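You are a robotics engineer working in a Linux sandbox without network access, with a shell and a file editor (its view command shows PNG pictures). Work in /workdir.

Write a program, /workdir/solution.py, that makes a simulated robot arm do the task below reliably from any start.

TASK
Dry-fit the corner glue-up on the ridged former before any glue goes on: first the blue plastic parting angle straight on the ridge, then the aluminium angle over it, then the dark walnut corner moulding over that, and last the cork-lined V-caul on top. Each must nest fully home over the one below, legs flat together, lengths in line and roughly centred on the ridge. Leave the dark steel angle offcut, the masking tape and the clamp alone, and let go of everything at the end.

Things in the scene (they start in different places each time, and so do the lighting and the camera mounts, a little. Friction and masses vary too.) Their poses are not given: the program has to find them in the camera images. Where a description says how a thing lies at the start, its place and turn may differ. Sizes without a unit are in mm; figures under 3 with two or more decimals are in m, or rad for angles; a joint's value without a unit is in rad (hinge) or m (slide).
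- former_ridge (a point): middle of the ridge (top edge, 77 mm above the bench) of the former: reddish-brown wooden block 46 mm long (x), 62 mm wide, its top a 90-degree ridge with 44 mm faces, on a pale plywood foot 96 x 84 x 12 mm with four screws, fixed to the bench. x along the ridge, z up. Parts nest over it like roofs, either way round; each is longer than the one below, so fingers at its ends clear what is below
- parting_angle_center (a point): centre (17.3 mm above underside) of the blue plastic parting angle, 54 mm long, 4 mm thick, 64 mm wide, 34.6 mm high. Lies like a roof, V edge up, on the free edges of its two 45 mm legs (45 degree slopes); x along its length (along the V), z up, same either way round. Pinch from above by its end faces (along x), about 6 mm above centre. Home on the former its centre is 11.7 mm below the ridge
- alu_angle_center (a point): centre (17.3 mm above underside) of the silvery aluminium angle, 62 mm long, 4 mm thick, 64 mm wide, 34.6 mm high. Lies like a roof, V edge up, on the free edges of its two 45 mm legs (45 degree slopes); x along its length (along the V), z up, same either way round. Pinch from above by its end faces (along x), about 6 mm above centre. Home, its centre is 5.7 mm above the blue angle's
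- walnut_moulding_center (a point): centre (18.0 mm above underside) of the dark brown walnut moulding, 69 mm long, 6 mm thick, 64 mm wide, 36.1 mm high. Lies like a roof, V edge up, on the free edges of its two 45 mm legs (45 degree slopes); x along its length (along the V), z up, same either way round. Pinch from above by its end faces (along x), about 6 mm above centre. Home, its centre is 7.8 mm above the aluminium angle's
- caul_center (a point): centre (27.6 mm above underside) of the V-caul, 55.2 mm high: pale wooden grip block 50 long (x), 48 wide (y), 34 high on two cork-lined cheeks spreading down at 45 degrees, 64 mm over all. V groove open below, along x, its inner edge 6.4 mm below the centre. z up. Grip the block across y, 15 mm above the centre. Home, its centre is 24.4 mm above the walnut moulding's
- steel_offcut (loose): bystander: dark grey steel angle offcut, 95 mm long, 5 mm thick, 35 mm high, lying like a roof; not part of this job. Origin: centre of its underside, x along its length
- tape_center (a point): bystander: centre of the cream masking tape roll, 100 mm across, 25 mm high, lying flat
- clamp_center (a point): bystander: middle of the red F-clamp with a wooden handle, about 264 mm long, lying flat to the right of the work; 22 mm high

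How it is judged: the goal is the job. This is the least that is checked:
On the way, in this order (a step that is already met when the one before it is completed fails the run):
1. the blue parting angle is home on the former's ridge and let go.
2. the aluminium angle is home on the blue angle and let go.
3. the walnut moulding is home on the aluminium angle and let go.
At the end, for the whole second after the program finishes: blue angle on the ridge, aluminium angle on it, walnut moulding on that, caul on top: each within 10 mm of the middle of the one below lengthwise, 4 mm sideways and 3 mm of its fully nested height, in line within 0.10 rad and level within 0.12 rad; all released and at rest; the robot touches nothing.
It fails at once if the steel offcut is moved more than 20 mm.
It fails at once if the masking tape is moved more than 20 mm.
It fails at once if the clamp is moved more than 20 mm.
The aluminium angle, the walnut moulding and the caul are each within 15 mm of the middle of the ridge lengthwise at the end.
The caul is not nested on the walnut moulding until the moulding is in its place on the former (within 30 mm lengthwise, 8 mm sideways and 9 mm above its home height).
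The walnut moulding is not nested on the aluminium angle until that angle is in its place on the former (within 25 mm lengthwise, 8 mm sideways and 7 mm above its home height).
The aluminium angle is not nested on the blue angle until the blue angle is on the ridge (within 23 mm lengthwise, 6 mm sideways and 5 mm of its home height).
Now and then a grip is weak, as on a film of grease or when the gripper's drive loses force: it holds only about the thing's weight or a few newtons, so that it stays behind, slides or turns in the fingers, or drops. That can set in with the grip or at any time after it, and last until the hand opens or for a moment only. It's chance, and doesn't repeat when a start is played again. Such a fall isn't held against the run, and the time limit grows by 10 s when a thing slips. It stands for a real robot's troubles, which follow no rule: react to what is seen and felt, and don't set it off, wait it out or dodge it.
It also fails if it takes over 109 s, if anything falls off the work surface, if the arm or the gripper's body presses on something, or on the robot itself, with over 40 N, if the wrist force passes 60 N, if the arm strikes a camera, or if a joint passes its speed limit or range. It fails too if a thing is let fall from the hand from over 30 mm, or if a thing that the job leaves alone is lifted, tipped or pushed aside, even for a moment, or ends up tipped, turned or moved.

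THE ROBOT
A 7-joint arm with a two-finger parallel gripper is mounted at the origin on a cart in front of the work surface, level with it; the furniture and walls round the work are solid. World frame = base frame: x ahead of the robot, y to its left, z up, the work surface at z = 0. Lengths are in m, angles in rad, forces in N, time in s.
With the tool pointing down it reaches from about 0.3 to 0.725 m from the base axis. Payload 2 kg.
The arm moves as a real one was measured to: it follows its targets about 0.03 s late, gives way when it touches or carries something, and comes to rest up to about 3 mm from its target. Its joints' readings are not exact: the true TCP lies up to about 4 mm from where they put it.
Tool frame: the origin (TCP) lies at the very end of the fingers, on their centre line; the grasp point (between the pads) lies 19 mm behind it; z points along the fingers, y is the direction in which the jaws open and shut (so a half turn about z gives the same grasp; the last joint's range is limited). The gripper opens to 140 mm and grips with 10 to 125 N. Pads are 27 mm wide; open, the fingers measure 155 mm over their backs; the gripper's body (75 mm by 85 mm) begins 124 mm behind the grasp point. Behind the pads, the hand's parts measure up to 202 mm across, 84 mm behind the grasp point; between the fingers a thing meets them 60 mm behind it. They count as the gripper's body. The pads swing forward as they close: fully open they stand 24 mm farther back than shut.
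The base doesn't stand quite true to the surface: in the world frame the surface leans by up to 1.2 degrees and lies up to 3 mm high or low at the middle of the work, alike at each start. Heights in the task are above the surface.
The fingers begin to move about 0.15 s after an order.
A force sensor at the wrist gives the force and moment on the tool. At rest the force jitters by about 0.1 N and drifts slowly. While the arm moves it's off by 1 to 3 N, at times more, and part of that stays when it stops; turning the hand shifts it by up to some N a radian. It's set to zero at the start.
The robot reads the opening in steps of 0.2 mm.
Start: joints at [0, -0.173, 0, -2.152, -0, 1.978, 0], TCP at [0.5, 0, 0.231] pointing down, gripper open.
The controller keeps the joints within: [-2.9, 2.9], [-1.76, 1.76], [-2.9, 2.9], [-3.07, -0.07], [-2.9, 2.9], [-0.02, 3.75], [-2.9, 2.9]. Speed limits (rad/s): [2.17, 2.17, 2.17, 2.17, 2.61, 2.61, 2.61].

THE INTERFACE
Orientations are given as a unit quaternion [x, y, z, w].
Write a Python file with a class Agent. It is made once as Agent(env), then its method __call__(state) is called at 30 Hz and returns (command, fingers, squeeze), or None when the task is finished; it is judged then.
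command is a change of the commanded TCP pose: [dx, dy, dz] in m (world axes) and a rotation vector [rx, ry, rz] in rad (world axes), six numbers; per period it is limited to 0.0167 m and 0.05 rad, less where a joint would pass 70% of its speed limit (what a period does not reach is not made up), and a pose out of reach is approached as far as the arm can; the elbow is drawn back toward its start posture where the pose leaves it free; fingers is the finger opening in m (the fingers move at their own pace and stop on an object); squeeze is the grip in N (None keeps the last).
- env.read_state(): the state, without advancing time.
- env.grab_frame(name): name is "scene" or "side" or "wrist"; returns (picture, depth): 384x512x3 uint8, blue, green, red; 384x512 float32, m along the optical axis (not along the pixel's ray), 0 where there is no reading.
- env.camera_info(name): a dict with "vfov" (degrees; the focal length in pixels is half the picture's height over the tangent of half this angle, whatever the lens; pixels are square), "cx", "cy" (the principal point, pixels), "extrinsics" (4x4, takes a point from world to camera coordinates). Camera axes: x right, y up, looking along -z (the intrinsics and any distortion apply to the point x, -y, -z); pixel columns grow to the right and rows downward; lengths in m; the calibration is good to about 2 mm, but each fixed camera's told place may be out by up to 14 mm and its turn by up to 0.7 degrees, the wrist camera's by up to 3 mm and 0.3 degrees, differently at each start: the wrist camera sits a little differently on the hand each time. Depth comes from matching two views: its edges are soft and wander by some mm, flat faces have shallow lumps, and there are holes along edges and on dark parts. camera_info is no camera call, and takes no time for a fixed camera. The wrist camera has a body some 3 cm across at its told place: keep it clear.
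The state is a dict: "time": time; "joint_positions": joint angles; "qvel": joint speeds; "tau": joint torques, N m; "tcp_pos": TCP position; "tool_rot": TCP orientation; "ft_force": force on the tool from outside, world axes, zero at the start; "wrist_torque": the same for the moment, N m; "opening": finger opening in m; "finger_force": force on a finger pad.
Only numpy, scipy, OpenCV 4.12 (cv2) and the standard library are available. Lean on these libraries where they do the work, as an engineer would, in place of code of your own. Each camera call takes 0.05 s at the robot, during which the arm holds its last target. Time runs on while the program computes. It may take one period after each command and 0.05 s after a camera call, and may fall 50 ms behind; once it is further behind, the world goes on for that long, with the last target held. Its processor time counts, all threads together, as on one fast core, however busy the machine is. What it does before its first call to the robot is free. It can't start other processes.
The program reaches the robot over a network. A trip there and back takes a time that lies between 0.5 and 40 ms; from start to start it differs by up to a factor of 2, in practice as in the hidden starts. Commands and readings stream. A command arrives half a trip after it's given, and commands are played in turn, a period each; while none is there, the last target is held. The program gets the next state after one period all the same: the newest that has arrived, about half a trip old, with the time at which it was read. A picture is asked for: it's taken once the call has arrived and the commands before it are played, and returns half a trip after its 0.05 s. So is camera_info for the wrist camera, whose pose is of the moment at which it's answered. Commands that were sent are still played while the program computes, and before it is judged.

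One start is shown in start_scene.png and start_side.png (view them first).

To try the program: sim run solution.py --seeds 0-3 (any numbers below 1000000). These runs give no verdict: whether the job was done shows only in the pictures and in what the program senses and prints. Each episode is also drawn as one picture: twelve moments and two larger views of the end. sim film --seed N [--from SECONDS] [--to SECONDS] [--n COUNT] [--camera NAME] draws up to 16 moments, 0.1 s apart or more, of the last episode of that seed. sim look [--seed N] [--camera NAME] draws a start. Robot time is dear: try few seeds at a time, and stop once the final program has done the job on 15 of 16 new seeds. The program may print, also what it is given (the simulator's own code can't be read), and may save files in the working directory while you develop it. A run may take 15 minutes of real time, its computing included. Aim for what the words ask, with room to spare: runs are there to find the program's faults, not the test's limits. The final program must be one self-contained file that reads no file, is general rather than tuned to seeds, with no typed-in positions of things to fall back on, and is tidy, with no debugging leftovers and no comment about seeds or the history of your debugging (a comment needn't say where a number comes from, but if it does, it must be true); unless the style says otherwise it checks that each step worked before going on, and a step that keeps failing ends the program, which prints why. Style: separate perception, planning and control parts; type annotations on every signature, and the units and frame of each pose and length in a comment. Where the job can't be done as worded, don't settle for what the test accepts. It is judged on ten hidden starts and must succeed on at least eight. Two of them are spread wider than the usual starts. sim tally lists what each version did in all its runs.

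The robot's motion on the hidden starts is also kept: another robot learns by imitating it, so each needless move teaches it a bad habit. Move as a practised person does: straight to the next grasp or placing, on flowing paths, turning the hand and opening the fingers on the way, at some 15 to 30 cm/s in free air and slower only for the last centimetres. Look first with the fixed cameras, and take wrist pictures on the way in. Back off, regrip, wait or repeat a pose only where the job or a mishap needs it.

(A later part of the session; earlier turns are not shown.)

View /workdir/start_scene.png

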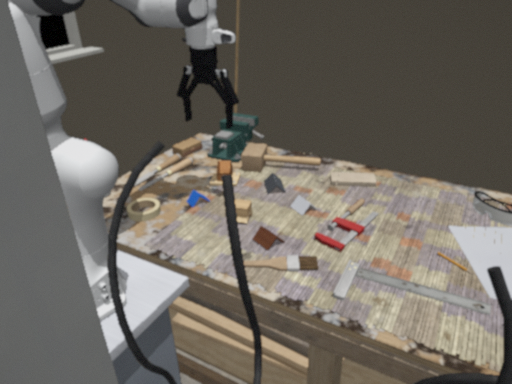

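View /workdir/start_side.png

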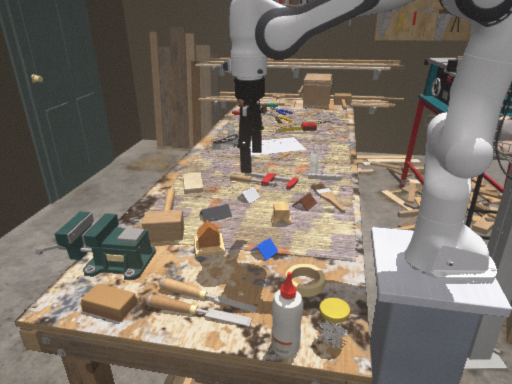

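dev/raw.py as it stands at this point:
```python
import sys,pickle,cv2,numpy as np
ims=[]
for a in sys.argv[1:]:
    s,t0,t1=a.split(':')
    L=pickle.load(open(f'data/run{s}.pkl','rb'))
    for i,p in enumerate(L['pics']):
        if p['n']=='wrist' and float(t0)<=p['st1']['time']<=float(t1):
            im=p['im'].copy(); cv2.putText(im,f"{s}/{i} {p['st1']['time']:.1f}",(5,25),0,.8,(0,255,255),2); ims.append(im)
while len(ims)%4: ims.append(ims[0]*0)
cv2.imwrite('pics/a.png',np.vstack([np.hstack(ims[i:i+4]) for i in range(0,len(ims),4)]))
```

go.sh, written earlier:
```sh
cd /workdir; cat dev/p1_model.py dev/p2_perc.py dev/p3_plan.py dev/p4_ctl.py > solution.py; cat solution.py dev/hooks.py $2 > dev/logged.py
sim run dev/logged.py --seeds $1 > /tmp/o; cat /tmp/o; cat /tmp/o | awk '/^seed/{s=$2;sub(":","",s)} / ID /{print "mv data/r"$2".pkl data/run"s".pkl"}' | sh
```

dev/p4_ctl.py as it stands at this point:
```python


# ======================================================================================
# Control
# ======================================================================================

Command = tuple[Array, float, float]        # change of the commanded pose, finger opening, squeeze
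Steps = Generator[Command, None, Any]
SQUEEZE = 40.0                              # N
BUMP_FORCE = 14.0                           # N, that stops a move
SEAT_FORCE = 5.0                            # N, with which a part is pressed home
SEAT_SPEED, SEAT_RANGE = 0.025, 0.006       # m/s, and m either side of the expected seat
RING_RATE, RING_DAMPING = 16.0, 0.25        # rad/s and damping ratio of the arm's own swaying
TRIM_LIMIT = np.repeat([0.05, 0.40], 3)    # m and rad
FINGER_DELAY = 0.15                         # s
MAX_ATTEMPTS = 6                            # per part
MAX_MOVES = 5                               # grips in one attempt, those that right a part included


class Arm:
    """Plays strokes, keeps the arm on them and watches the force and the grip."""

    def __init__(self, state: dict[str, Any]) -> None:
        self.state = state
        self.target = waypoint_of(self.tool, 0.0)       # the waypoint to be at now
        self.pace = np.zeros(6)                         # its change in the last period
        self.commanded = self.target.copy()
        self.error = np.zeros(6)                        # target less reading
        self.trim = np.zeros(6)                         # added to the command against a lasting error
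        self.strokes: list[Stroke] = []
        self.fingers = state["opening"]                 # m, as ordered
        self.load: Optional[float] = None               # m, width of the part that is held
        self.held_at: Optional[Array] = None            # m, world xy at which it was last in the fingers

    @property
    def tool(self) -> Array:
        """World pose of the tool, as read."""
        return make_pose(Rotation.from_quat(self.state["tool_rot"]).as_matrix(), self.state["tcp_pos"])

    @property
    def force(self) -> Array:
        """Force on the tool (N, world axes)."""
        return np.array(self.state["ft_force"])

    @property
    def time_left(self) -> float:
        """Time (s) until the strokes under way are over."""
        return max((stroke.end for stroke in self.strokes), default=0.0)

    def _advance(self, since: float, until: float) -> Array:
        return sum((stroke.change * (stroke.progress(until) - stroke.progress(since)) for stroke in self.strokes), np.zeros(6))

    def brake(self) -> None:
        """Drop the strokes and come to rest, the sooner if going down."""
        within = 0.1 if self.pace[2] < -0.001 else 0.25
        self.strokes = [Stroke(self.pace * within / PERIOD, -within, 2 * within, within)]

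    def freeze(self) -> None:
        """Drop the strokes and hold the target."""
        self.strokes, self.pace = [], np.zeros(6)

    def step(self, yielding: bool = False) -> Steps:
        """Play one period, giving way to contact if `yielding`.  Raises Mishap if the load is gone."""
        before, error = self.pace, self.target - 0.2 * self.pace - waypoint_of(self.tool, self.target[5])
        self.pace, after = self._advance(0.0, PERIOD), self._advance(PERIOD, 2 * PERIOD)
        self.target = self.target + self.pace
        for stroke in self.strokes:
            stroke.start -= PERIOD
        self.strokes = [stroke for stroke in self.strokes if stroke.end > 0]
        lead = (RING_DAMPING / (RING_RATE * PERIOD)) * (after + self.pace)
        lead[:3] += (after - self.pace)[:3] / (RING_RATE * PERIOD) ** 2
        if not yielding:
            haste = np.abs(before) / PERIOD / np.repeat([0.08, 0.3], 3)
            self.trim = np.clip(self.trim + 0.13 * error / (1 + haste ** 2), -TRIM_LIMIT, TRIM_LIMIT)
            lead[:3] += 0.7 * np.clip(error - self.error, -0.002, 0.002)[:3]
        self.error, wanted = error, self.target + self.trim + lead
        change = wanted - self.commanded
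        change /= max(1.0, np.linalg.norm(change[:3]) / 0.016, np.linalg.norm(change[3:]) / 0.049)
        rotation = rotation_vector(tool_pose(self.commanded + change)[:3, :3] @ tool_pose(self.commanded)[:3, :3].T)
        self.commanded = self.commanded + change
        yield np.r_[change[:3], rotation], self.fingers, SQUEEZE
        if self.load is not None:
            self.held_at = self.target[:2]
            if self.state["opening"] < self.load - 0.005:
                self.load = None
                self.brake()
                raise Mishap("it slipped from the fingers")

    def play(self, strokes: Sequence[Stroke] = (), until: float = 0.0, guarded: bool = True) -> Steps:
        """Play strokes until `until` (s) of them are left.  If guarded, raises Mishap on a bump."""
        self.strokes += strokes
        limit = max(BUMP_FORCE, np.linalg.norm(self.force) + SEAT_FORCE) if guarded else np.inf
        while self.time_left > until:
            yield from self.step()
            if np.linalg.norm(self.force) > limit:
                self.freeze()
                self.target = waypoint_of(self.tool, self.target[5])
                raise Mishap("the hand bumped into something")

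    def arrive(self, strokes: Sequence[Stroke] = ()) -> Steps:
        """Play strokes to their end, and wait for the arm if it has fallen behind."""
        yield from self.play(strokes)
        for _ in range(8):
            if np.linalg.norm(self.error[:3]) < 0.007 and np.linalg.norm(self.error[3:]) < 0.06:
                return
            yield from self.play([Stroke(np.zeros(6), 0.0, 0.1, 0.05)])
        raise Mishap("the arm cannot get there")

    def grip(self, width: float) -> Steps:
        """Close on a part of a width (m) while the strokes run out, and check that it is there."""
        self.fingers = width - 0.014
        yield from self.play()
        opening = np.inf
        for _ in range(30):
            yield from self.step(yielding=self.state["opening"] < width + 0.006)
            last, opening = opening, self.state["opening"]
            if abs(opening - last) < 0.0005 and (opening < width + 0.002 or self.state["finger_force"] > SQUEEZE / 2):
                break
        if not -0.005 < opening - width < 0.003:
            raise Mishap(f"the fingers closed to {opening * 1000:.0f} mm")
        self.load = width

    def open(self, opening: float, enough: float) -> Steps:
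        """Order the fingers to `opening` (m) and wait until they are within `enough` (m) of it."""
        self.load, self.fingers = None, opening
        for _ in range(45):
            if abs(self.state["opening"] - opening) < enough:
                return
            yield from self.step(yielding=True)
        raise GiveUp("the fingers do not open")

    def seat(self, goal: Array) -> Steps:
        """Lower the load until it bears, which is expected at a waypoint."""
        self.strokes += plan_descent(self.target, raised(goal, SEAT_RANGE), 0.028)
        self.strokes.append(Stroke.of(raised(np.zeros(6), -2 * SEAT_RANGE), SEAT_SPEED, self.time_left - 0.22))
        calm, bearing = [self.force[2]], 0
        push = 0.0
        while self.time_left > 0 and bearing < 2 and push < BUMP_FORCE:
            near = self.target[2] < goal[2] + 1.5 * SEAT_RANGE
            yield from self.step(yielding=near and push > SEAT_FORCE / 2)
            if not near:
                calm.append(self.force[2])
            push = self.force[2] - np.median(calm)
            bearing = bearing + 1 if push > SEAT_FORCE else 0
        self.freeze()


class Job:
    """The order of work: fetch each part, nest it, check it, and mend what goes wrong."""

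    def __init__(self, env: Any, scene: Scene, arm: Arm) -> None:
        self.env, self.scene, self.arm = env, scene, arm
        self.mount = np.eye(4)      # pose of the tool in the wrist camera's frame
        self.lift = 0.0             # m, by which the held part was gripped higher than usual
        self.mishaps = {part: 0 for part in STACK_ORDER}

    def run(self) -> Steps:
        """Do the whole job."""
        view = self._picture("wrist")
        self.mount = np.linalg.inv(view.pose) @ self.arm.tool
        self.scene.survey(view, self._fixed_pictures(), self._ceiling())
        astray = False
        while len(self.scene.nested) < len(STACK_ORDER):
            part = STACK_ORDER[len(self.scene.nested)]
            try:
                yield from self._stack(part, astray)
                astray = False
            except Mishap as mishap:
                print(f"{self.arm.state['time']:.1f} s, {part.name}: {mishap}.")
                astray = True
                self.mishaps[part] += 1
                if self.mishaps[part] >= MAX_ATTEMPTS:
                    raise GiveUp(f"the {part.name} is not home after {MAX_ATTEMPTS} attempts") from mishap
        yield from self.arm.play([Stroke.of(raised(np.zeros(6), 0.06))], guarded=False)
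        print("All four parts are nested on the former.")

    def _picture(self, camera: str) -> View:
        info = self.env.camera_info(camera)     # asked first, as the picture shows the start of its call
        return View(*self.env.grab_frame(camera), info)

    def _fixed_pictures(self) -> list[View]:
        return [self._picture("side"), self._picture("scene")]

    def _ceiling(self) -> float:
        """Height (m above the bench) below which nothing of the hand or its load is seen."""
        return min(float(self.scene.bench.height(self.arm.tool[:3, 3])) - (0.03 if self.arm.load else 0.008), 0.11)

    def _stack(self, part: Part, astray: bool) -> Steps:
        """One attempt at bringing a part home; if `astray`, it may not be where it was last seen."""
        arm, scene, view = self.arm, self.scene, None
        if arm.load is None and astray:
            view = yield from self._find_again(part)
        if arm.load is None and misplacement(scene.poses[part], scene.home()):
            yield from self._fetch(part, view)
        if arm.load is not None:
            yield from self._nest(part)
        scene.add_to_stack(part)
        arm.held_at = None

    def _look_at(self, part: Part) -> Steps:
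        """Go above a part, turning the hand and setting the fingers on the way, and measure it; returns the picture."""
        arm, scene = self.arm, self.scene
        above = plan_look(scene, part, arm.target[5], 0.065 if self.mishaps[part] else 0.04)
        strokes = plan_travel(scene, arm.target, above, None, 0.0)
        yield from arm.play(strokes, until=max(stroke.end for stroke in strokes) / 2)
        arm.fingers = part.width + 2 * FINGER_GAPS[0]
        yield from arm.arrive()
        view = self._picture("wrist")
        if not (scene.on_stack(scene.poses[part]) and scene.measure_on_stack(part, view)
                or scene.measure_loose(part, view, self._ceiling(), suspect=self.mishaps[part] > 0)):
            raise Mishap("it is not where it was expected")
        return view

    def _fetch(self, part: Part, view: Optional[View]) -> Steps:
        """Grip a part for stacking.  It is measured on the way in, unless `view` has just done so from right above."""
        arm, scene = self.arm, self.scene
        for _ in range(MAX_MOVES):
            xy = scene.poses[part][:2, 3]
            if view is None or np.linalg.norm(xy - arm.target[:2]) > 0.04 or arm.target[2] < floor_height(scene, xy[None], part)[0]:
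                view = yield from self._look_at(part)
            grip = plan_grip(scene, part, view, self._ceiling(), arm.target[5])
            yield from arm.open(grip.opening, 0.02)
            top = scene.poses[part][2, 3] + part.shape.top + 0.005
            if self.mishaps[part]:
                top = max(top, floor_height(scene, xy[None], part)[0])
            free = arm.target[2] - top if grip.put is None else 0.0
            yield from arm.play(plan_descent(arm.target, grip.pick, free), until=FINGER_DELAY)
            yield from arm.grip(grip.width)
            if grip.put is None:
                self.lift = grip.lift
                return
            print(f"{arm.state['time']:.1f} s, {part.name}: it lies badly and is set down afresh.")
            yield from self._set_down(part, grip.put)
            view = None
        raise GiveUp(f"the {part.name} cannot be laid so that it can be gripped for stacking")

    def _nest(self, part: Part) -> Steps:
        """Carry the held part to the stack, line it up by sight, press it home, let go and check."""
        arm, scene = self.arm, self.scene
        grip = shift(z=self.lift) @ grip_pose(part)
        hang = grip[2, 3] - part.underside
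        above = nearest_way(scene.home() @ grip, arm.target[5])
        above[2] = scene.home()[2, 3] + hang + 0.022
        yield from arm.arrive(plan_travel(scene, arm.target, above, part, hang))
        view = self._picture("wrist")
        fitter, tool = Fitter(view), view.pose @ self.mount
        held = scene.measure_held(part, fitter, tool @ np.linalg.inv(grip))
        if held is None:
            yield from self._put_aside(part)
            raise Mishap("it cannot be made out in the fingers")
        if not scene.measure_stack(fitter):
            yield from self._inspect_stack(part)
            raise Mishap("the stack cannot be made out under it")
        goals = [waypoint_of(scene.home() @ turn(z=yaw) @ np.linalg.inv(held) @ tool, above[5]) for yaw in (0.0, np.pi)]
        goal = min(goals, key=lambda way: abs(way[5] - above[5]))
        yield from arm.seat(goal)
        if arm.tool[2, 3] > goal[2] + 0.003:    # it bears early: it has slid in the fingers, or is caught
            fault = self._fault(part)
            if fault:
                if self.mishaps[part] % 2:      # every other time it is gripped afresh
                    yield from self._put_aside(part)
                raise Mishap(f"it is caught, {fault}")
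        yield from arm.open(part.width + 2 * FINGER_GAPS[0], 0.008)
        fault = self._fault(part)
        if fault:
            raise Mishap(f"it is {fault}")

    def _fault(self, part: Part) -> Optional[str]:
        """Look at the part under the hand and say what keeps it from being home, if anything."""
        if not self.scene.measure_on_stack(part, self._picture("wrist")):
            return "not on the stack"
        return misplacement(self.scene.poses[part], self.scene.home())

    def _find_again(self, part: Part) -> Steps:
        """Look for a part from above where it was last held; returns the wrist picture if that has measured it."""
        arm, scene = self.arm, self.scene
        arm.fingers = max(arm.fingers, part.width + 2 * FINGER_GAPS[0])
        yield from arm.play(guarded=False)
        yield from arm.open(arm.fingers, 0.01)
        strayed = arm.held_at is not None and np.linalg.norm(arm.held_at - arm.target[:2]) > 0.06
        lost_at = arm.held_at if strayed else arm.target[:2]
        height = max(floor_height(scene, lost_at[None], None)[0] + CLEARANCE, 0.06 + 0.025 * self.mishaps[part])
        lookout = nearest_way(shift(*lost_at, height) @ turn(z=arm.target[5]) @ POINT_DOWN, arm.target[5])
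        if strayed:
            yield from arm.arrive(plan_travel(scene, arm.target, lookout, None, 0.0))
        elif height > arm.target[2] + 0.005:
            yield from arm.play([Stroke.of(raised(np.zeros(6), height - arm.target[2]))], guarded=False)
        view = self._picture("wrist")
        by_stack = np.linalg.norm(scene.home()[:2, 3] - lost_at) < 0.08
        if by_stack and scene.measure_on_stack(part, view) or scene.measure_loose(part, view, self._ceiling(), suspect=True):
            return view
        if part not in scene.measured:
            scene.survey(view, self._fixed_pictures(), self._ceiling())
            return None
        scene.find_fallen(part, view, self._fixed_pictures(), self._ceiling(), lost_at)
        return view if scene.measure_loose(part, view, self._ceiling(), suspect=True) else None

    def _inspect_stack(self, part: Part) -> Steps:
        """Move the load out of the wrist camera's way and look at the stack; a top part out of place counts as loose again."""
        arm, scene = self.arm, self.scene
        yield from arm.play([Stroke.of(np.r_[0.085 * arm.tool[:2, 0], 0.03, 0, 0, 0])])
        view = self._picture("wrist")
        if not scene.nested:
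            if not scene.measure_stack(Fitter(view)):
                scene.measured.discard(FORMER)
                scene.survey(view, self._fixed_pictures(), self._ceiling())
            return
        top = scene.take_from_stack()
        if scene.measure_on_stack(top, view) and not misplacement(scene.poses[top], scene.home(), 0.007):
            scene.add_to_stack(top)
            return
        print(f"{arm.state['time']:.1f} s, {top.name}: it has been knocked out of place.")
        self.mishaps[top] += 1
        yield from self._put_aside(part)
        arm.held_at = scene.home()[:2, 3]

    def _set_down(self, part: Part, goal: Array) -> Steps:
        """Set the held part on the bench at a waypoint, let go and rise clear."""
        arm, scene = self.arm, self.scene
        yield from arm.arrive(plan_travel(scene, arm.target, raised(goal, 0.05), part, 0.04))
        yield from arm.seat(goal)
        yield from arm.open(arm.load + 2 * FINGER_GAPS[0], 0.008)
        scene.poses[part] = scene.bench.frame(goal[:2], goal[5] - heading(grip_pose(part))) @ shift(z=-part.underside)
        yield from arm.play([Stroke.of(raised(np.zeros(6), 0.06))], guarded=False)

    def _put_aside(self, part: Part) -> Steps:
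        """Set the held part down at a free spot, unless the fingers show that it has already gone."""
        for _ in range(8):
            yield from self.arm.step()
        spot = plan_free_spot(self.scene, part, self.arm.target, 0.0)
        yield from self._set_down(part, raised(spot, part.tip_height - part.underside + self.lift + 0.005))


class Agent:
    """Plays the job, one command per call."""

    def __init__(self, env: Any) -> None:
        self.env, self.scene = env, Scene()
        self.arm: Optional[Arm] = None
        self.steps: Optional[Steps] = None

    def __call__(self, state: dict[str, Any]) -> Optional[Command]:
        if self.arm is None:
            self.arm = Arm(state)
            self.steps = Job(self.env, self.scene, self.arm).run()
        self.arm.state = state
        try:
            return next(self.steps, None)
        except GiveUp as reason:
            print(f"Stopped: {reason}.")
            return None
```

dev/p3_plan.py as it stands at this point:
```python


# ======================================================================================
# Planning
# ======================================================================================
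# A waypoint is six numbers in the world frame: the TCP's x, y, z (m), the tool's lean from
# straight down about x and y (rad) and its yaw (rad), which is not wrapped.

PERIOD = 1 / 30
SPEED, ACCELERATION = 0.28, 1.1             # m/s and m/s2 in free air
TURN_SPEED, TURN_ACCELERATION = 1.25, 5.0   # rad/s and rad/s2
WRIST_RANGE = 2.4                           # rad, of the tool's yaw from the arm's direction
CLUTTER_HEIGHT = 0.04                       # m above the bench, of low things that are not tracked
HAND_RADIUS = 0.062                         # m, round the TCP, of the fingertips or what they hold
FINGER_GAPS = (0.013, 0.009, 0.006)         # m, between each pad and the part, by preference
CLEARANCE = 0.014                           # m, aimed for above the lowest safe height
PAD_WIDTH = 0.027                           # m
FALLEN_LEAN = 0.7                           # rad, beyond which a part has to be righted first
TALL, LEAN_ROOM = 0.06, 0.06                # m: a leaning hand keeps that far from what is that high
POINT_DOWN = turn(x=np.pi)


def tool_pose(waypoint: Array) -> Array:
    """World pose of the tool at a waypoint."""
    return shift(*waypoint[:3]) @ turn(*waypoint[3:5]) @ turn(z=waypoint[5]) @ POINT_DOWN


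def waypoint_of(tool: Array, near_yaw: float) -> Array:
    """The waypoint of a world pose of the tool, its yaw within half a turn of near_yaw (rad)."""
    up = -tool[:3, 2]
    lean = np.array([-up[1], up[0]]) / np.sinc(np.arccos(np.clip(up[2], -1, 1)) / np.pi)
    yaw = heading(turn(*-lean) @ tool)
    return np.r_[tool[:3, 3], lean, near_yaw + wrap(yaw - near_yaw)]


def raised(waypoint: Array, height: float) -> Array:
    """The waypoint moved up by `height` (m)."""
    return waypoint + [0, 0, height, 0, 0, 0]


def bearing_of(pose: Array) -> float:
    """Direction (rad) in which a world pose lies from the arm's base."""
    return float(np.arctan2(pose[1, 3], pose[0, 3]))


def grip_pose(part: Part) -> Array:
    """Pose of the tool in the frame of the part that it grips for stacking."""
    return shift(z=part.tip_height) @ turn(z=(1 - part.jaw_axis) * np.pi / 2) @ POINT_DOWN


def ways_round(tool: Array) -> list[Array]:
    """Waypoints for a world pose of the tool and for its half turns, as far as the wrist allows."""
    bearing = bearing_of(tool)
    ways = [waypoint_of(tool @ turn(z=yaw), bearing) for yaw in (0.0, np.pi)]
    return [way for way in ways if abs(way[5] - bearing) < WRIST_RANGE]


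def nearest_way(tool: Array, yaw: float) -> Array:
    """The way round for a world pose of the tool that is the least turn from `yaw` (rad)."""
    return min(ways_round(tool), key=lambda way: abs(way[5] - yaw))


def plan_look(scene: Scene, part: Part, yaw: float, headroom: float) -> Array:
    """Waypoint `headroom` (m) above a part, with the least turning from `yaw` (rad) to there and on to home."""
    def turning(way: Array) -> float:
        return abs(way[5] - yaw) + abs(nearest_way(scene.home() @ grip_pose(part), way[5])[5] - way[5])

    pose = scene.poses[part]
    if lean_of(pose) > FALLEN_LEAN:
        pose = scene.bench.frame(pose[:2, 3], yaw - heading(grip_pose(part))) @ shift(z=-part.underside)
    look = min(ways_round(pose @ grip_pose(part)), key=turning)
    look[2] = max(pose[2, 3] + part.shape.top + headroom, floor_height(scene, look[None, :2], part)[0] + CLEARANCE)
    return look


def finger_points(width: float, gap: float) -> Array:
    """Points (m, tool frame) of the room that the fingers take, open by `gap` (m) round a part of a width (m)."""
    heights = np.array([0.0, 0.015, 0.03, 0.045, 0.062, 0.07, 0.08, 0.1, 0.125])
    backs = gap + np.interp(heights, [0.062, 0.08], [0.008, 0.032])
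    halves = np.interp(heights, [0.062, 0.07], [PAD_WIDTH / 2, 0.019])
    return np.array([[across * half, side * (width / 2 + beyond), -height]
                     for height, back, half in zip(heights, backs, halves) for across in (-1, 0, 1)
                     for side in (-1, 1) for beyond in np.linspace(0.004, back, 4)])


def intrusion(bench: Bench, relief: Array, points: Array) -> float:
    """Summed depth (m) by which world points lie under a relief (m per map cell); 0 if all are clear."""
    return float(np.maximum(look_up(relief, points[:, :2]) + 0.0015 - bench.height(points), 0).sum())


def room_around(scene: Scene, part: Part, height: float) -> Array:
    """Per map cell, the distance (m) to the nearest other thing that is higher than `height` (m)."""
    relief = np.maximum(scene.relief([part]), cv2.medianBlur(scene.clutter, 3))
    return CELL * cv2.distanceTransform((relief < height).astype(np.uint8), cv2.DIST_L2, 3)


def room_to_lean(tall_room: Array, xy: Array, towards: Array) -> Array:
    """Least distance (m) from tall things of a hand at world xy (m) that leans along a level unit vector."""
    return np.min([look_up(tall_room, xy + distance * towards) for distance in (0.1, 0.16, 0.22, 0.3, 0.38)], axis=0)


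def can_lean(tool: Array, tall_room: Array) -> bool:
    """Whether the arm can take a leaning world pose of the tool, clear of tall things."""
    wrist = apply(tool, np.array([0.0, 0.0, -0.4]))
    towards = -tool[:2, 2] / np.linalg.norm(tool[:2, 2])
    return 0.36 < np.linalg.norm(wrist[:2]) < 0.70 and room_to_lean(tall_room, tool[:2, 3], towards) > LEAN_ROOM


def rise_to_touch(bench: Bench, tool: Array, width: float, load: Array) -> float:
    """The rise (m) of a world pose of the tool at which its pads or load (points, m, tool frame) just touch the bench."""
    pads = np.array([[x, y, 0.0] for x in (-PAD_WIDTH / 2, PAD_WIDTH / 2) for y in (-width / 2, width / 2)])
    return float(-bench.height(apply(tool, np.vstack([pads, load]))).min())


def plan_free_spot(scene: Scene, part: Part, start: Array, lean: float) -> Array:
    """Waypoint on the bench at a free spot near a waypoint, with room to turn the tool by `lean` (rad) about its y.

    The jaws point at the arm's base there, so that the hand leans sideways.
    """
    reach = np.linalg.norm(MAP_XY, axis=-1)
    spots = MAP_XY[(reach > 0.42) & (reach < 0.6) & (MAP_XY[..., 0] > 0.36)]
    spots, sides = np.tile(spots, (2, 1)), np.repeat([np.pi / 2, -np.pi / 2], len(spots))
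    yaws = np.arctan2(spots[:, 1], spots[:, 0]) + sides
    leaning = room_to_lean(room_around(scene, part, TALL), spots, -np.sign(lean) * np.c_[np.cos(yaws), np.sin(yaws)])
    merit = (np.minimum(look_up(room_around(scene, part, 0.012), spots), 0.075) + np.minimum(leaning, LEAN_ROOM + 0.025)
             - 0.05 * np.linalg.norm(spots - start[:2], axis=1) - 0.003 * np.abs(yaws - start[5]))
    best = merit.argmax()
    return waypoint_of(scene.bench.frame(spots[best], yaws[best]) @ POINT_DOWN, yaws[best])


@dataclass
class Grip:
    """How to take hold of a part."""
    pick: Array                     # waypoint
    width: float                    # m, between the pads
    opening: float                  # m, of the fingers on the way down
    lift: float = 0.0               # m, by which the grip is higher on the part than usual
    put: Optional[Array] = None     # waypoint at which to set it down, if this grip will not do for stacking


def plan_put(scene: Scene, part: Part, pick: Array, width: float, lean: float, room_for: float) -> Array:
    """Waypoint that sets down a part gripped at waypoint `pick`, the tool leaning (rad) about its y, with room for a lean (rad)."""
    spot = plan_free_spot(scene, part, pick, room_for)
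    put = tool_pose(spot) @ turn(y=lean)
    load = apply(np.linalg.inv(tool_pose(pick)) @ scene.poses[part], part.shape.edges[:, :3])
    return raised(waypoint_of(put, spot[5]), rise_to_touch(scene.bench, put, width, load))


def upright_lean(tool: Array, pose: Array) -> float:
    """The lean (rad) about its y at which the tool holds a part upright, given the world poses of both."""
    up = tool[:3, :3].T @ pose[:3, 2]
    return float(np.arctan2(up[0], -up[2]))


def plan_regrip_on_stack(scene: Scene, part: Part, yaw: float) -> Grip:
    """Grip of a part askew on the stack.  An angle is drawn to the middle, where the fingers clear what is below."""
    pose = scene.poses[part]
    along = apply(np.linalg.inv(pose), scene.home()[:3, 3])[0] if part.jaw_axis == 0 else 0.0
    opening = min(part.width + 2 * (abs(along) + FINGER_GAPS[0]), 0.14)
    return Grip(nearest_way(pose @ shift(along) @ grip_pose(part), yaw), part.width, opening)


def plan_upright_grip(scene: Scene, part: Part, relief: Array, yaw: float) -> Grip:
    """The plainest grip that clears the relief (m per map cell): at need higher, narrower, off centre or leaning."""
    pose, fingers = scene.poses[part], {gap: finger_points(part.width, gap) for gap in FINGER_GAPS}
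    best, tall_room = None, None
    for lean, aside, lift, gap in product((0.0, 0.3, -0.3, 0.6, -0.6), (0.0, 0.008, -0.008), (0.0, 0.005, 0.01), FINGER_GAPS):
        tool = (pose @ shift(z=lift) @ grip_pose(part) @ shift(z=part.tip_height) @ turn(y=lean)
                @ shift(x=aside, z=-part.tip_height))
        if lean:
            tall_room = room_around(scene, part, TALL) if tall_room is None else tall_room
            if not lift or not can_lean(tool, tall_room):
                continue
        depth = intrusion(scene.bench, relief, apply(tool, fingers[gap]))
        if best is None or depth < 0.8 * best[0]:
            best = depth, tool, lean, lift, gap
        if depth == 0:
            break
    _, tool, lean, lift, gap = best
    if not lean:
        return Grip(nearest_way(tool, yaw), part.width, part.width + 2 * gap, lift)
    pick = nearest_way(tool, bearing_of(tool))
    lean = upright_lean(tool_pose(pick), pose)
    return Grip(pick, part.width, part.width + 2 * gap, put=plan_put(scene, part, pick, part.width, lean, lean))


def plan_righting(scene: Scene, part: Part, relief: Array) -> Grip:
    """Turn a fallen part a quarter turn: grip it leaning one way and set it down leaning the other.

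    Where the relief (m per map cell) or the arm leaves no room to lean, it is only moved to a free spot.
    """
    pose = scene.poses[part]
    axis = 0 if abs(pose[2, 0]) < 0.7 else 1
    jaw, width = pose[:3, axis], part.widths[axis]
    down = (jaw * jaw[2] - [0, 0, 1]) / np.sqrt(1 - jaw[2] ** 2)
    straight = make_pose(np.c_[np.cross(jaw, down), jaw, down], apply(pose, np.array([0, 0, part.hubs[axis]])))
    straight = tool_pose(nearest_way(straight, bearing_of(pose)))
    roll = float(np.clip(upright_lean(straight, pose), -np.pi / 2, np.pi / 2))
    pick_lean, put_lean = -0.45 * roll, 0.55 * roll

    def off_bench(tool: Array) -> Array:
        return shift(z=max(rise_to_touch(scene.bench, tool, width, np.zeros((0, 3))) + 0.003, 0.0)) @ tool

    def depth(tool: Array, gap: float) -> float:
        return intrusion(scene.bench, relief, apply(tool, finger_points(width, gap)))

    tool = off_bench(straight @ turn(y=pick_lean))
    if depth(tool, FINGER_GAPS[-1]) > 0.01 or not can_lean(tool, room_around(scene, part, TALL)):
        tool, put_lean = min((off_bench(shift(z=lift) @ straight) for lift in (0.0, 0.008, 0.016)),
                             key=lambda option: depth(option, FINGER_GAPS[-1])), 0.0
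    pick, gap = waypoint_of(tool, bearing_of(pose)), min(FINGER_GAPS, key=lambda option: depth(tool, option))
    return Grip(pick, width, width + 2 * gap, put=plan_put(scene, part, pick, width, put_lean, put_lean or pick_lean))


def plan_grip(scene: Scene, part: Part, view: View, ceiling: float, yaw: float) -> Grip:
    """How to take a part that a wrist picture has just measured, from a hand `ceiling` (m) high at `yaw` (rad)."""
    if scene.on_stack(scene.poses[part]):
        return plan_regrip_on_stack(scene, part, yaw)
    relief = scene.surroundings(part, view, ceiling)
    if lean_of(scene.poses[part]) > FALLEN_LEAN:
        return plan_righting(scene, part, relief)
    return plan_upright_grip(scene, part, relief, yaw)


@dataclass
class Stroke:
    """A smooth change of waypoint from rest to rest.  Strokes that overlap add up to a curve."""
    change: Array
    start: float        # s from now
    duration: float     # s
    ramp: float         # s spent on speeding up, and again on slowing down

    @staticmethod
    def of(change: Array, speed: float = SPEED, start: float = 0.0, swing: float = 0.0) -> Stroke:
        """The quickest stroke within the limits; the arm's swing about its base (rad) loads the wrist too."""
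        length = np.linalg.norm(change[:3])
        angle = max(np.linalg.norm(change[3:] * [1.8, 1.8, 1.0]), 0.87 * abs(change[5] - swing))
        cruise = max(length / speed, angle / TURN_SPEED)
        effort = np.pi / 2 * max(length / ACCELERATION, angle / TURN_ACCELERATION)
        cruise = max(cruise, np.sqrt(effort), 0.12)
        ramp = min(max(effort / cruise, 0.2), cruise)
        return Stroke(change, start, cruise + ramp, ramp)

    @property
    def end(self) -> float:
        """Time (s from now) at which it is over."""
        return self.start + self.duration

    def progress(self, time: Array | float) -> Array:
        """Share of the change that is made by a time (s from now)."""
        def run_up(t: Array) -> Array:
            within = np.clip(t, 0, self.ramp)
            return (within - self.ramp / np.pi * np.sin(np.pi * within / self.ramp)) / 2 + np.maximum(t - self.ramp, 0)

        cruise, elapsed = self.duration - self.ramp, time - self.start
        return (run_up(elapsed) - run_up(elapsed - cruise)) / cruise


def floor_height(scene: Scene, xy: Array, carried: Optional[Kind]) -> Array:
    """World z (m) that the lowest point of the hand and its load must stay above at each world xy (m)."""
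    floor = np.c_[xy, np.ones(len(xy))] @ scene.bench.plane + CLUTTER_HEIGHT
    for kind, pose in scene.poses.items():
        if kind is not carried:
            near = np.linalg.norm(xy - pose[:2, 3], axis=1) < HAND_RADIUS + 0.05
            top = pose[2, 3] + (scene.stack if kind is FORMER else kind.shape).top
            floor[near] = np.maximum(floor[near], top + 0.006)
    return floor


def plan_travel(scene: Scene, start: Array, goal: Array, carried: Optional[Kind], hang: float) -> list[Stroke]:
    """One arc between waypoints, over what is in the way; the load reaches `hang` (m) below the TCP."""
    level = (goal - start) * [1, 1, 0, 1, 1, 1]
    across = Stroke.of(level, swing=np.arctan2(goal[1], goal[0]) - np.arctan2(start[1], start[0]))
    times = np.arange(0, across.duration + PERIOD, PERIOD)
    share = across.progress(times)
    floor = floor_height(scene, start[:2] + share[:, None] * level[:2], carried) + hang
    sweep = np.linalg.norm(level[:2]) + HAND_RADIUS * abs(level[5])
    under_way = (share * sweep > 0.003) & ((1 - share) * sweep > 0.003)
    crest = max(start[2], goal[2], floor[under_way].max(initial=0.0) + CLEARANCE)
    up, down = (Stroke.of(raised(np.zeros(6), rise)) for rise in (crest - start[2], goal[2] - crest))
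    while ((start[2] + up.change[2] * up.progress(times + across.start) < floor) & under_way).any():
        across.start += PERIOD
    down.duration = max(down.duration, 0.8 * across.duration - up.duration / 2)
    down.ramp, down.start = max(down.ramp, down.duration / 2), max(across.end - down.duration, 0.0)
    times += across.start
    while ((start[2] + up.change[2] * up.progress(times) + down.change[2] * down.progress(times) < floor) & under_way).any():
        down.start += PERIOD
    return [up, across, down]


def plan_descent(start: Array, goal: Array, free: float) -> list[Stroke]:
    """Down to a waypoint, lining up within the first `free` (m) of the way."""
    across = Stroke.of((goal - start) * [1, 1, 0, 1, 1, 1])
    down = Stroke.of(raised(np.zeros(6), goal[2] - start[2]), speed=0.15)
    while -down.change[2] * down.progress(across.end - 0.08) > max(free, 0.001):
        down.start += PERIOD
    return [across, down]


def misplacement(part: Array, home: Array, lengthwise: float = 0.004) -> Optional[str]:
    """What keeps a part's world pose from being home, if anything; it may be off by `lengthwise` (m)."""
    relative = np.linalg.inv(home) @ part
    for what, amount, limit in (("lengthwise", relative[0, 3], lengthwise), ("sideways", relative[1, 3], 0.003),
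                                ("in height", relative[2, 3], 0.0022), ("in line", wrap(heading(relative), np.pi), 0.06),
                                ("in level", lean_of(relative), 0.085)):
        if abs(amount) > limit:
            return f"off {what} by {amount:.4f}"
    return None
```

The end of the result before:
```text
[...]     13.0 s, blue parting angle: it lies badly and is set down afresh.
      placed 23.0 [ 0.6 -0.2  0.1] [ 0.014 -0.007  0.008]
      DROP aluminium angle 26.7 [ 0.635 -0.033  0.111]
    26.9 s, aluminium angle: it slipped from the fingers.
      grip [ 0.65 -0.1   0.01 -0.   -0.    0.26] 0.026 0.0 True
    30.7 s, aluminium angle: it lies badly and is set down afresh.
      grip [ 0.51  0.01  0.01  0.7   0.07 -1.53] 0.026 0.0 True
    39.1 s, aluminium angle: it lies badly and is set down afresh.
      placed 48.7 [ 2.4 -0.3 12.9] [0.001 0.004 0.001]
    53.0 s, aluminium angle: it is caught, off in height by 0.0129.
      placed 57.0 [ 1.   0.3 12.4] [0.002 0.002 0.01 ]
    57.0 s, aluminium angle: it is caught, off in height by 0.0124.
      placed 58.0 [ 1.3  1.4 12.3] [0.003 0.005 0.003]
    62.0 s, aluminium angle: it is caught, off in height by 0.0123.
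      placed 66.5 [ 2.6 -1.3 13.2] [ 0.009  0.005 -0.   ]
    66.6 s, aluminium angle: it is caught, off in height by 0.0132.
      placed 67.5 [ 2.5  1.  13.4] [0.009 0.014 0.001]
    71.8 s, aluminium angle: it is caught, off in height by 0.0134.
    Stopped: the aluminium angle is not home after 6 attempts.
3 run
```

```bash
cd /workdir; python3 - <<'E'
import pickle,numpy as np
np.set_printoptions(suppress=True,linewidth=200,precision=2)
L=pickle.load(open('data/run106.pkl','rb'))
I=[i for i,p in enumerate(L['pics']) if 22.5<p['st1']['time']<58.5 and p['n']=='wrist']; print([(i,round(L['pics'][i]['st1']['time'],1)) for i in I])
lim=np.array([2.17]*4+[2.61]*3)
for t in pickle.load(open('data/run102.pkl','rb'))['ticks'][::3]:
    if np.abs(t['qvel']/lim).max()>.66: print(round(t['time'],1),t['target'],t['trim']*1e3,t['joint_positions'],t['qvel']/lim)
E
python3 dev/raw.py 106:22.5:28 106:47:49 106:56:57.2; cp pics/a.png pics/b.png; python3 dev/show.py 106 18 19 20| cut -c1-140
```

View /workdir/pics/b.png

```text
[(11, 23.0), (12, 24.6), (13, 27.2), (16, 28.8), (17, 34.7), (18, 45.3), (19, 48.3), (20, 48.7), (21, 53.5), (22, 56.6), (23, 57.0), (24, 57.6), (25, 58.0)]
24.7 [ 0.68 -0.31  0.09 -0.3  -0.59 -0.24] [-0.99  1.25 -0.28 -0.25  4.77 -2.35] [-0.42  0.39 -0.   -2.21  0.07  3.26 -0.23] [ 0.78 -0.08 -0.7  -0.02 -0.   -0.14 -0.03]
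24.8 [ 0.68 -0.31  0.09 -0.33 -0.54 -0.17] [-1.18  0.43  0.83 -3.09  5.45 -2.21] [-0.25  0.38 -0.16 -2.21  0.06  3.23 -0.23] [ 0.76 -0.02 -0.7  -0.   -0.08 -0.14 -0.  ]
24.9 [ 0.67 -0.3   0.09 -0.35 -0.5  -0.09] [-2.1  -0.37  2.03 -7.31  7.54 -1.19] [-0.1   0.38 -0.31 -2.21  0.03  3.18 -0.23] [ 0.67 -0.   -0.68 -0.   -0.18 -0.17  0.05]
25.0 [ 0.66 -0.3   0.09 -0.38 -0.45 -0.01] [ -2.98  -0.07   3.12 -12.    10.31   0.63] [ 0.05  0.38 -0.45 -2.21 -0.04  3.13 -0.21] [ 0.68 -0.   -0.67 -0.   -0.29 -0.23  0.07]
18 [45.292, 45.3, 45.35] [0.  0.1 0. ] [0.  0.3 0. ]
     steel offcut [0.99 0.67 0.71] [0.4978 0.023  0.0243] [-0.062  0.002] 0.061 [ 0.02 -0.01]
     aluminium angle [1. 1. 1.] [0.5048 0.0237 0.0256] [-0.064  0.007] 0.06 [-0.01  0.01]
     stack [0.85 0.9  0.86] [0.6266 0.0421 0.0749] [-0.015  0.008] 1.492 [-0.04  0.16]
     stack [0.87 0.86 0.81] [0.6272 0.0508 0.0749] [-0.015  0.007] 1.494 [-0.1   0.21]
     stack [0.85 0.9  0.86] [0.6266 0.0421 0.0749] [-0.015  0.008] 1.492 [-0.05  0.16]
19 [48.308, 48.308, 48.367] [0. 0. 0.] [0.1 0.1 0.1]
     aluminium angle [0.98 0.99 1.  ] [0.6264 0.0421 0.131 ] [-0.005  0.009] -1.662 [-0.01  0.01]
     stack [0.15 0.98 0.98] [0.6283 0.0431 0.075 ] [-0.016  0.006] 1.49 [ 0.05 -0.09]
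     blue parting angle [0.06 1.   0.95] [0.6286 0.0466 0.0754] [-0.016  0.006] 1.493 [-0.24  0.49]
20 [48.733, 48.733, 48.783] [0. 0. 0.] [0.1 1.1 0.3]
     aluminium angle [0.98 0.97 1.  ] [0.6288 0.0461 0.0933] [-0.02   0.007] 1.493 [-0.01  0.01]
     stack [0.61 0.98 1.  ] [0.6282 0.0429 0.0749] [-0.016  0.006] 1.492 [ 0.1  -0.21]
```

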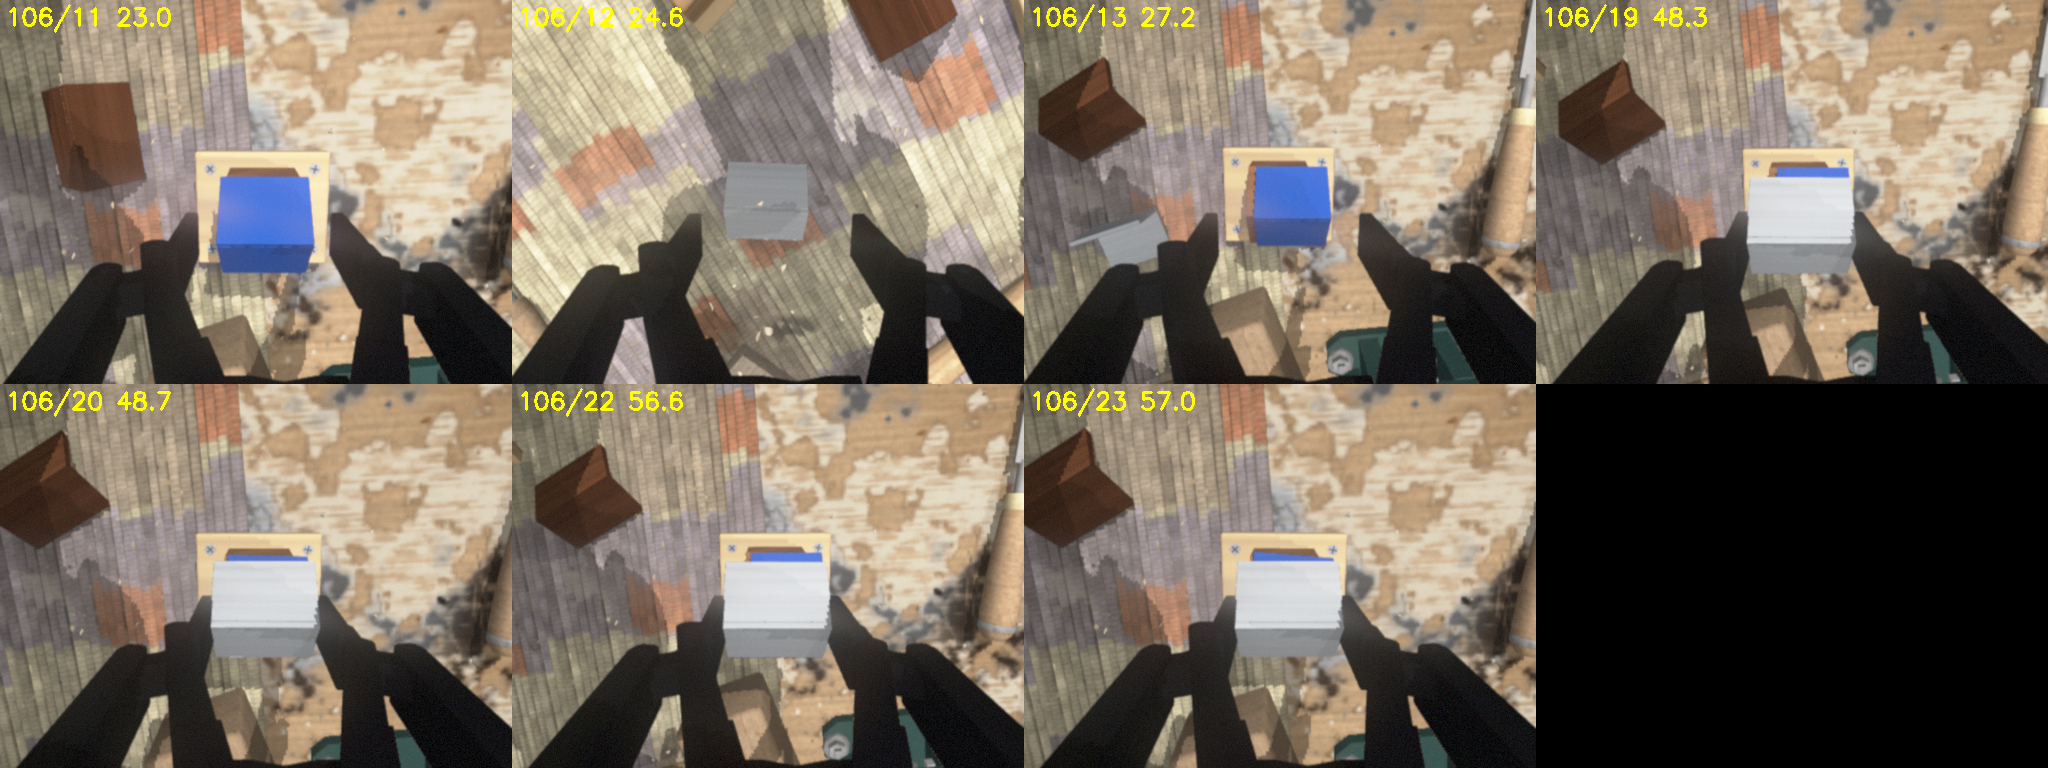

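```bash
cd /workdir; python3 - <<'E'
p=open('dev/p4_ctl.py').read()
p=p.replace('''            if fault:
                if self.mishaps[part] % 2:      # every other time it is gripped afresh
                    yield from self._put_aside(part)
''','''            if fault:
                yield from self._inspect_stack(part, above)
                if arm.load is not None and self.mishaps[part] % 2:     # every other time it is gripped afresh
                    yield from self._put_aside(part)
''').replace("            yield from self._inspect_stack(part)\n","            yield from self._inspect_stack(part, above)\n")
a=p.index('        by_stack = np'); b=p.index('    def _set_down')
p=p[:a]+'''        by_stack = np.linalg.norm(scene.home()[:2, 3] - lost_at) < 0.08
        if by_stack and scene.measure_on_stack(part, view):
            return view
        found = scene.measure_loose(part, view, self._ceiling(), suspect=True)
        if not found and part in scene.measured:
            scene.find_fallen(part, view, self._fixed_pictures(), self._ceiling(), lost_at)
            found = scene.measure_loose(part, view, self._ceiling(), suspect=True)
        elif not found:
            scene.survey(view, self._fixed_pictures(), self._ceiling())
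        if by_stack and scene.nested and not self._top_is_home(view, if_unseen=True):
            raise Mishap("its fall has disturbed the stack")
        return view if found else None

    def _top_is_home(self, view: View, if_unseen: bool) -> bool:
        """Check the top part in a wrist picture; if it is out of place, it counts as loose again."""
        scene = self.scene
        top = scene.take_from_stack()
        home = not misplacement(scene.poses[top], scene.home()) if scene.measure_on_stack(top, view) else if_unseen
        if home:
            scene.add_to_stack(top)
        else:
            print(f"{self.arm.state['time']:.1f} s, {top.name}: it has been knocked out of place.")
            self.mishaps[top] += 1
        return home

    def _inspect_stack(self, part: Part, above: Array) -> Steps:
        """Look at the stack from beside a waypoint above it; set the held part down if the one below needs redoing."""
        arm, scene = self.arm, self.scene
        aside = above + np.r_[0.085 * tool_pose(above)[:2, 0], 0.03, 0, 0, 0]
        yield from arm.play(plan_travel(scene, arm.target, aside, part, part.tip_height - part.underside + self.lift))
        view = self._picture("wrist")
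        if scene.nested and not self._top_is_home(view, if_unseen=False):
            yield from self._put_aside(part)
            arm.held_at = scene.home()[:2, 3]
        elif not scene.nested and not scene.measure_stack(Fitter(view)):
            scene.measured.discard(FORMER)
            scene.survey(view, self._fixed_pictures(), self._ceiling())

'''+p[b:]
open('dev/p4_ctl.py','w').write(p)
p=open('dev/p3_plan.py').read()
p=p.replace(", lengthwise: float = 0.004)",")").replace("relative[0, 3], lengthwise)","relative[0, 3], 0.0045)").replace("; it may be off by `lengthwise` (m)","")
open('dev/p3_plan.py','w').write(p)
E
sed -i 's/^MAX_ATTEMPTS = 6 /MAX_ATTEMPTS = 7 /' dev/p4_ctl.py
sh dev/go.sh 106,107,109 dev/drop2.py| grep -v -e drawn -e ID -e seat
```

```text
seed 106: stopped at 105.03 s: the program stopped with an error, or used up its computing time (105.03 s, 4.77 s of it while the program computed)
  peaks (forces smoothed over 0.04 s; joint_speed as a share of its limit): {'wrist_N': 8.04, 'joint_speed': 0.65}
  printed:
    Traceback (most recent call last):
      File "/workdir/dev/logged.py", line 1513, in __call__
        _pk.dump(LOG,open(f'/workdir/data/r{k}.pkl','wb')); return None
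        ~~~~~~~~^^^^^^^^^^^^^^^^^^^^^^^^^^^^^^^^^^^^^^^^^^
    OSError: [Errno 27] File too large
      DROP blue parting angle 3.0 [0.543 0.036 0.103]
    3.2 s, blue parting angle: it slipped from the fingers.
      grip [ 0.45  0.04  0.01 -0.07  0.02 -0.28] 0.026 0.0 True
    6.7 s, blue parting angle: it lies badly and is set down afresh.
      grip [0.45 0.04 0.01 0.7  0.06 1.63] 0.026 0.0 True
    14.8 s, blue parting angle: it lies badly and is set down afresh.
      placed 25.0 [ 0.7 -0.2  0.3] [ 0.016 -0.008  0.009]
      DROP aluminium angle 28.8 [ 0.634 -0.023  0.11 ]
    29.0 s, aluminium angle: it slipped from the fingers.
      placed 29.3 [8.5 0.  0.8] [ 0.008 -0.005  0.006]
    29.3 s, blue parting angle: it has been knocked out of place.
    29.3 s, aluminium angle: its fall has disturbed the stack.
      placed 29.3 [ 8.4 -0.2  0.5] [ 0.011 -0.009  0.003]
      grip [ 0.63  0.04  0.05 -0.    0.02 -0.07] 0.043 0.0 False
      placed 32.4 [ 0.7 -0.1  0.3] [ 0.015 -0.006  0.012]
      grip [ 0.63 -0.05  0.02 -0.01  0.   -0.42] 0.026 0.0 True
    35.3 s, aluminium angle: it lies badly and is set down afresh.
      grip [ 0.5   0.01  0.01  0.71  0.02 -1.55] 0.026 0.0 True
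    41.6 s, aluminium angle: it lies badly and is set down afresh.
      placed 51.8 [-0.1  0.2  0.7] [ 0.003 -0.011  0.008]
      DROP walnut moulding 57.1 [ 0.574 -0.051  0.116]
    57.4 s, walnut moulding: it slipped from the fingers.
      placed 57.6 [1.4 0.4 0.3] [-0.004 -0.004 -0.009]
      grip [ 0.59 -0.02  0.02  0.04 -0.2   0.16] 0.026 0.01 False
      placed 62.3 [ 0.1 -0.2  0.3] [ 0.016 -0.011 -0.002]
      DROP V-caul 65.9 [ 0.573 -0.039  0.141]
    66.2 s, V-caul: it slipped from the fingers.
      placed 66.4 [0.2 0.  0.1] [-0.    -0.005  0.   ]
      grip [ 0.55 -0.09  0.02  0.57 -0.4   0.96] 0.026 0.0 True
    72.7 s, V-caul: it lies badly and is set down afresh.
      placed 82.6 [11.9  0.1  0.8] [-0.015 -0.007  0.002]
    82.6 s, walnut moulding: it has been knocked out of place.
    85.7 s, V-caul: the stack cannot be made out under it.
      placed 86.8 [12.2 -0.2  0.8] [-0.013 -0.004 -0.004]
      grip [ 0.63  0.05  0.07 -0.01 -0.01 -0.07] 0.05 0.0 False
      placed 90.6 [1.1 1.  8.7] [ 0.006  0.004 -0.005]
      placed 91.5 [7.4 0.1 1. ] [-0.018 -0.004  0.004]
    91.5 s, aluminium angle: it has been knocked out of place.
    95.7 s, walnut moulding: it is caught, off in height by 0.0087.
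      placed 96.6 [ 7.8 -0.   1.1] [-0.002 -0.001 -0.003]
      grip [ 0.63  0.05  0.06 -0.02  0.   -0.08] 0.042 0.0 False
      placed 100.4 [0.1 0.4 1. ] [ 0.    -0.019  0.008]
seed 107: ran (87.53 s, 4.26 s of it while the program computed)
  peaks (forces smoothed over 0.04 s; joint_speed as a share of its limit): {'wrist_N': 9.36, 'joint_speed': 0.61}
  printed:
      DROP blue parting angle 3.5 [ 0.458 -0.081  0.105]
    3.8 s, blue parting angle: it slipped from the fingers.
      placed 8.7 [-0.2  0.4 -0. ] [ 0.011 -0.004  0.005]
      DROP aluminium angle 12.0 [ 0.505 -0.237  0.11 ]
    12.2 s, aluminium angle: it slipped from the fingers.
      placed 12.5 [2.6 0.7 0.1] [ 0.007 -0.011  0.013]
      grip [ 0.51 -0.27  0.01 -0.   -0.    0.62] 0.026 0.0 True
    15.7 s, aluminium angle: it lies badly and is set down afresh.
      grip [ 0.52 -0.25  0.01 -0.63  0.31  1.1 ] 0.018 0.0 True
    21.8 s, aluminium angle: it lies badly and is set down afresh.
      placed 31.6 [0.3 0.7 0.2] [ 0.006 -0.001  0.015]
      DROP walnut moulding 34.4 [ 0.536 -0.144  0.113]
    34.6 s, walnut moulding: it slipped from the fingers.
      placed 34.9 [0.2 0.8 0.4] [ 0.011 -0.016  0.01 ]
      grip [ 0.6  -0.15  0.01 -0.   -0.    0.46] 0.026 0.0 True
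    37.9 s, walnut moulding: it lies badly and is set down afresh.
      grip [ 0.58 -0.15  0.01 -0.68  0.17  1.32] 0.026 0.0 True
    44.0 s, walnut moulding: it lies badly and is set down afresh.
      placed 53.6 [-0.4  0.5  0.3] [ 0.016 -0.005  0.003]
      DROP V-caul 57.4 [ 0.496 -0.113  0.141]
    57.6 s, V-caul: it slipped from the fingers.
      placed 57.9 [-5.1  0.8  0.7] [-0.016  0.004  0.013]
    57.9 s, walnut moulding: it has been knocked out of place.
    57.9 s, V-caul: its fall has disturbed the stack.
      placed 58.9 [-7.2  0.7  0.7] [-0.016  0.005 -0.005]
      grip [ 0.45 -0.17  0.07 -0.02 -0.01  0.23] 0.04 0.0 False
      placed 62.7 [-0.   0.6  0.3] [ 0.012 -0.003  0.001]
      grip [ 0.66 -0.12  0.02 -0.01  0.01 -0.62] 0.026 0.0 True
    66.5 s, V-caul: it lies badly and is set down afresh.
      grip [ 0.59 -0.08  0.02  0.7  -0.08  1.45] 0.026 0.0 True
    74.6 s, V-caul: it lies badly and is set down afresh.
      placed 85.5 [-0.5  1.9 -0.6] [ 0.022 -0.005 -0.029]
    All four parts are nested on the former.
seed 109: ran (63.29 s, 2.32 s of it while the program computed)
  peaks (forces smoothed over 0.04 s; joint_speed as a share of its limit): {'wrist_N': 10.39, 'joint_speed': 0.58}
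  printed:
      DROP blue parting angle 3.3 [ 0.491 -0.099  0.104]
    3.5 s, blue parting angle: it slipped from the fingers.
      grip [ 0.52 -0.06  0.   -0.01  0.   -0.17] 0.026 0.0 True
    6.8 s, blue parting angle: it lies badly and is set down afresh.
      grip [ 0.52 -0.04  0.01 -0.7   0.09  1.45] 0.026 0.0 True
    15.2 s, blue parting angle: it lies badly and is set down afresh.
      placed 25.4 [0.6 0.6 0.3] [ 0.002 -0.008  0.004]
      DROP aluminium angle 29.3 [ 0.484 -0.166  0.111]
    29.5 s, aluminium angle: it slipped from the fingers.
      placed 29.8 [1.4 0.6 1. ] [ 0.005 -0.011  0.   ]
      DROP walnut moulding 32.6 [ 0.558 -0.19   0.116]
    32.8 s, walnut moulding: it slipped from the fingers.
      placed 33.1 [1.4 0.4 0.7] [ 0.013 -0.     0.004]
      grip [ 0.61 -0.21  0.01 -0.    0.01 -1.23] 0.026 0.0 True
    36.6 s, walnut moulding: it lies badly and is set down afresh.
      grip [ 0.52 -0.3   0.01  0.62 -0.34 -2.07] 0.026 0.0 True
    43.0 s, walnut moulding: it lies badly and is set down afresh.
      placed 54.5 [0.1 0.1 0.4] [ 0.016 -0.007 -0.002]
      DROP V-caul 58.3 [ 0.511 -0.214  0.142]
    58.5 s, V-caul: it slipped from the fingers.
      placed 58.8 [-14.4   1.2  -0.3] [-0.009  0.011 -0.003]
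      placed 61.2 [ 0.8  1.9 -0.1] [ 0.016 -0.001 -0.01 ]
    All four parts are nested on the former.
3 run
```

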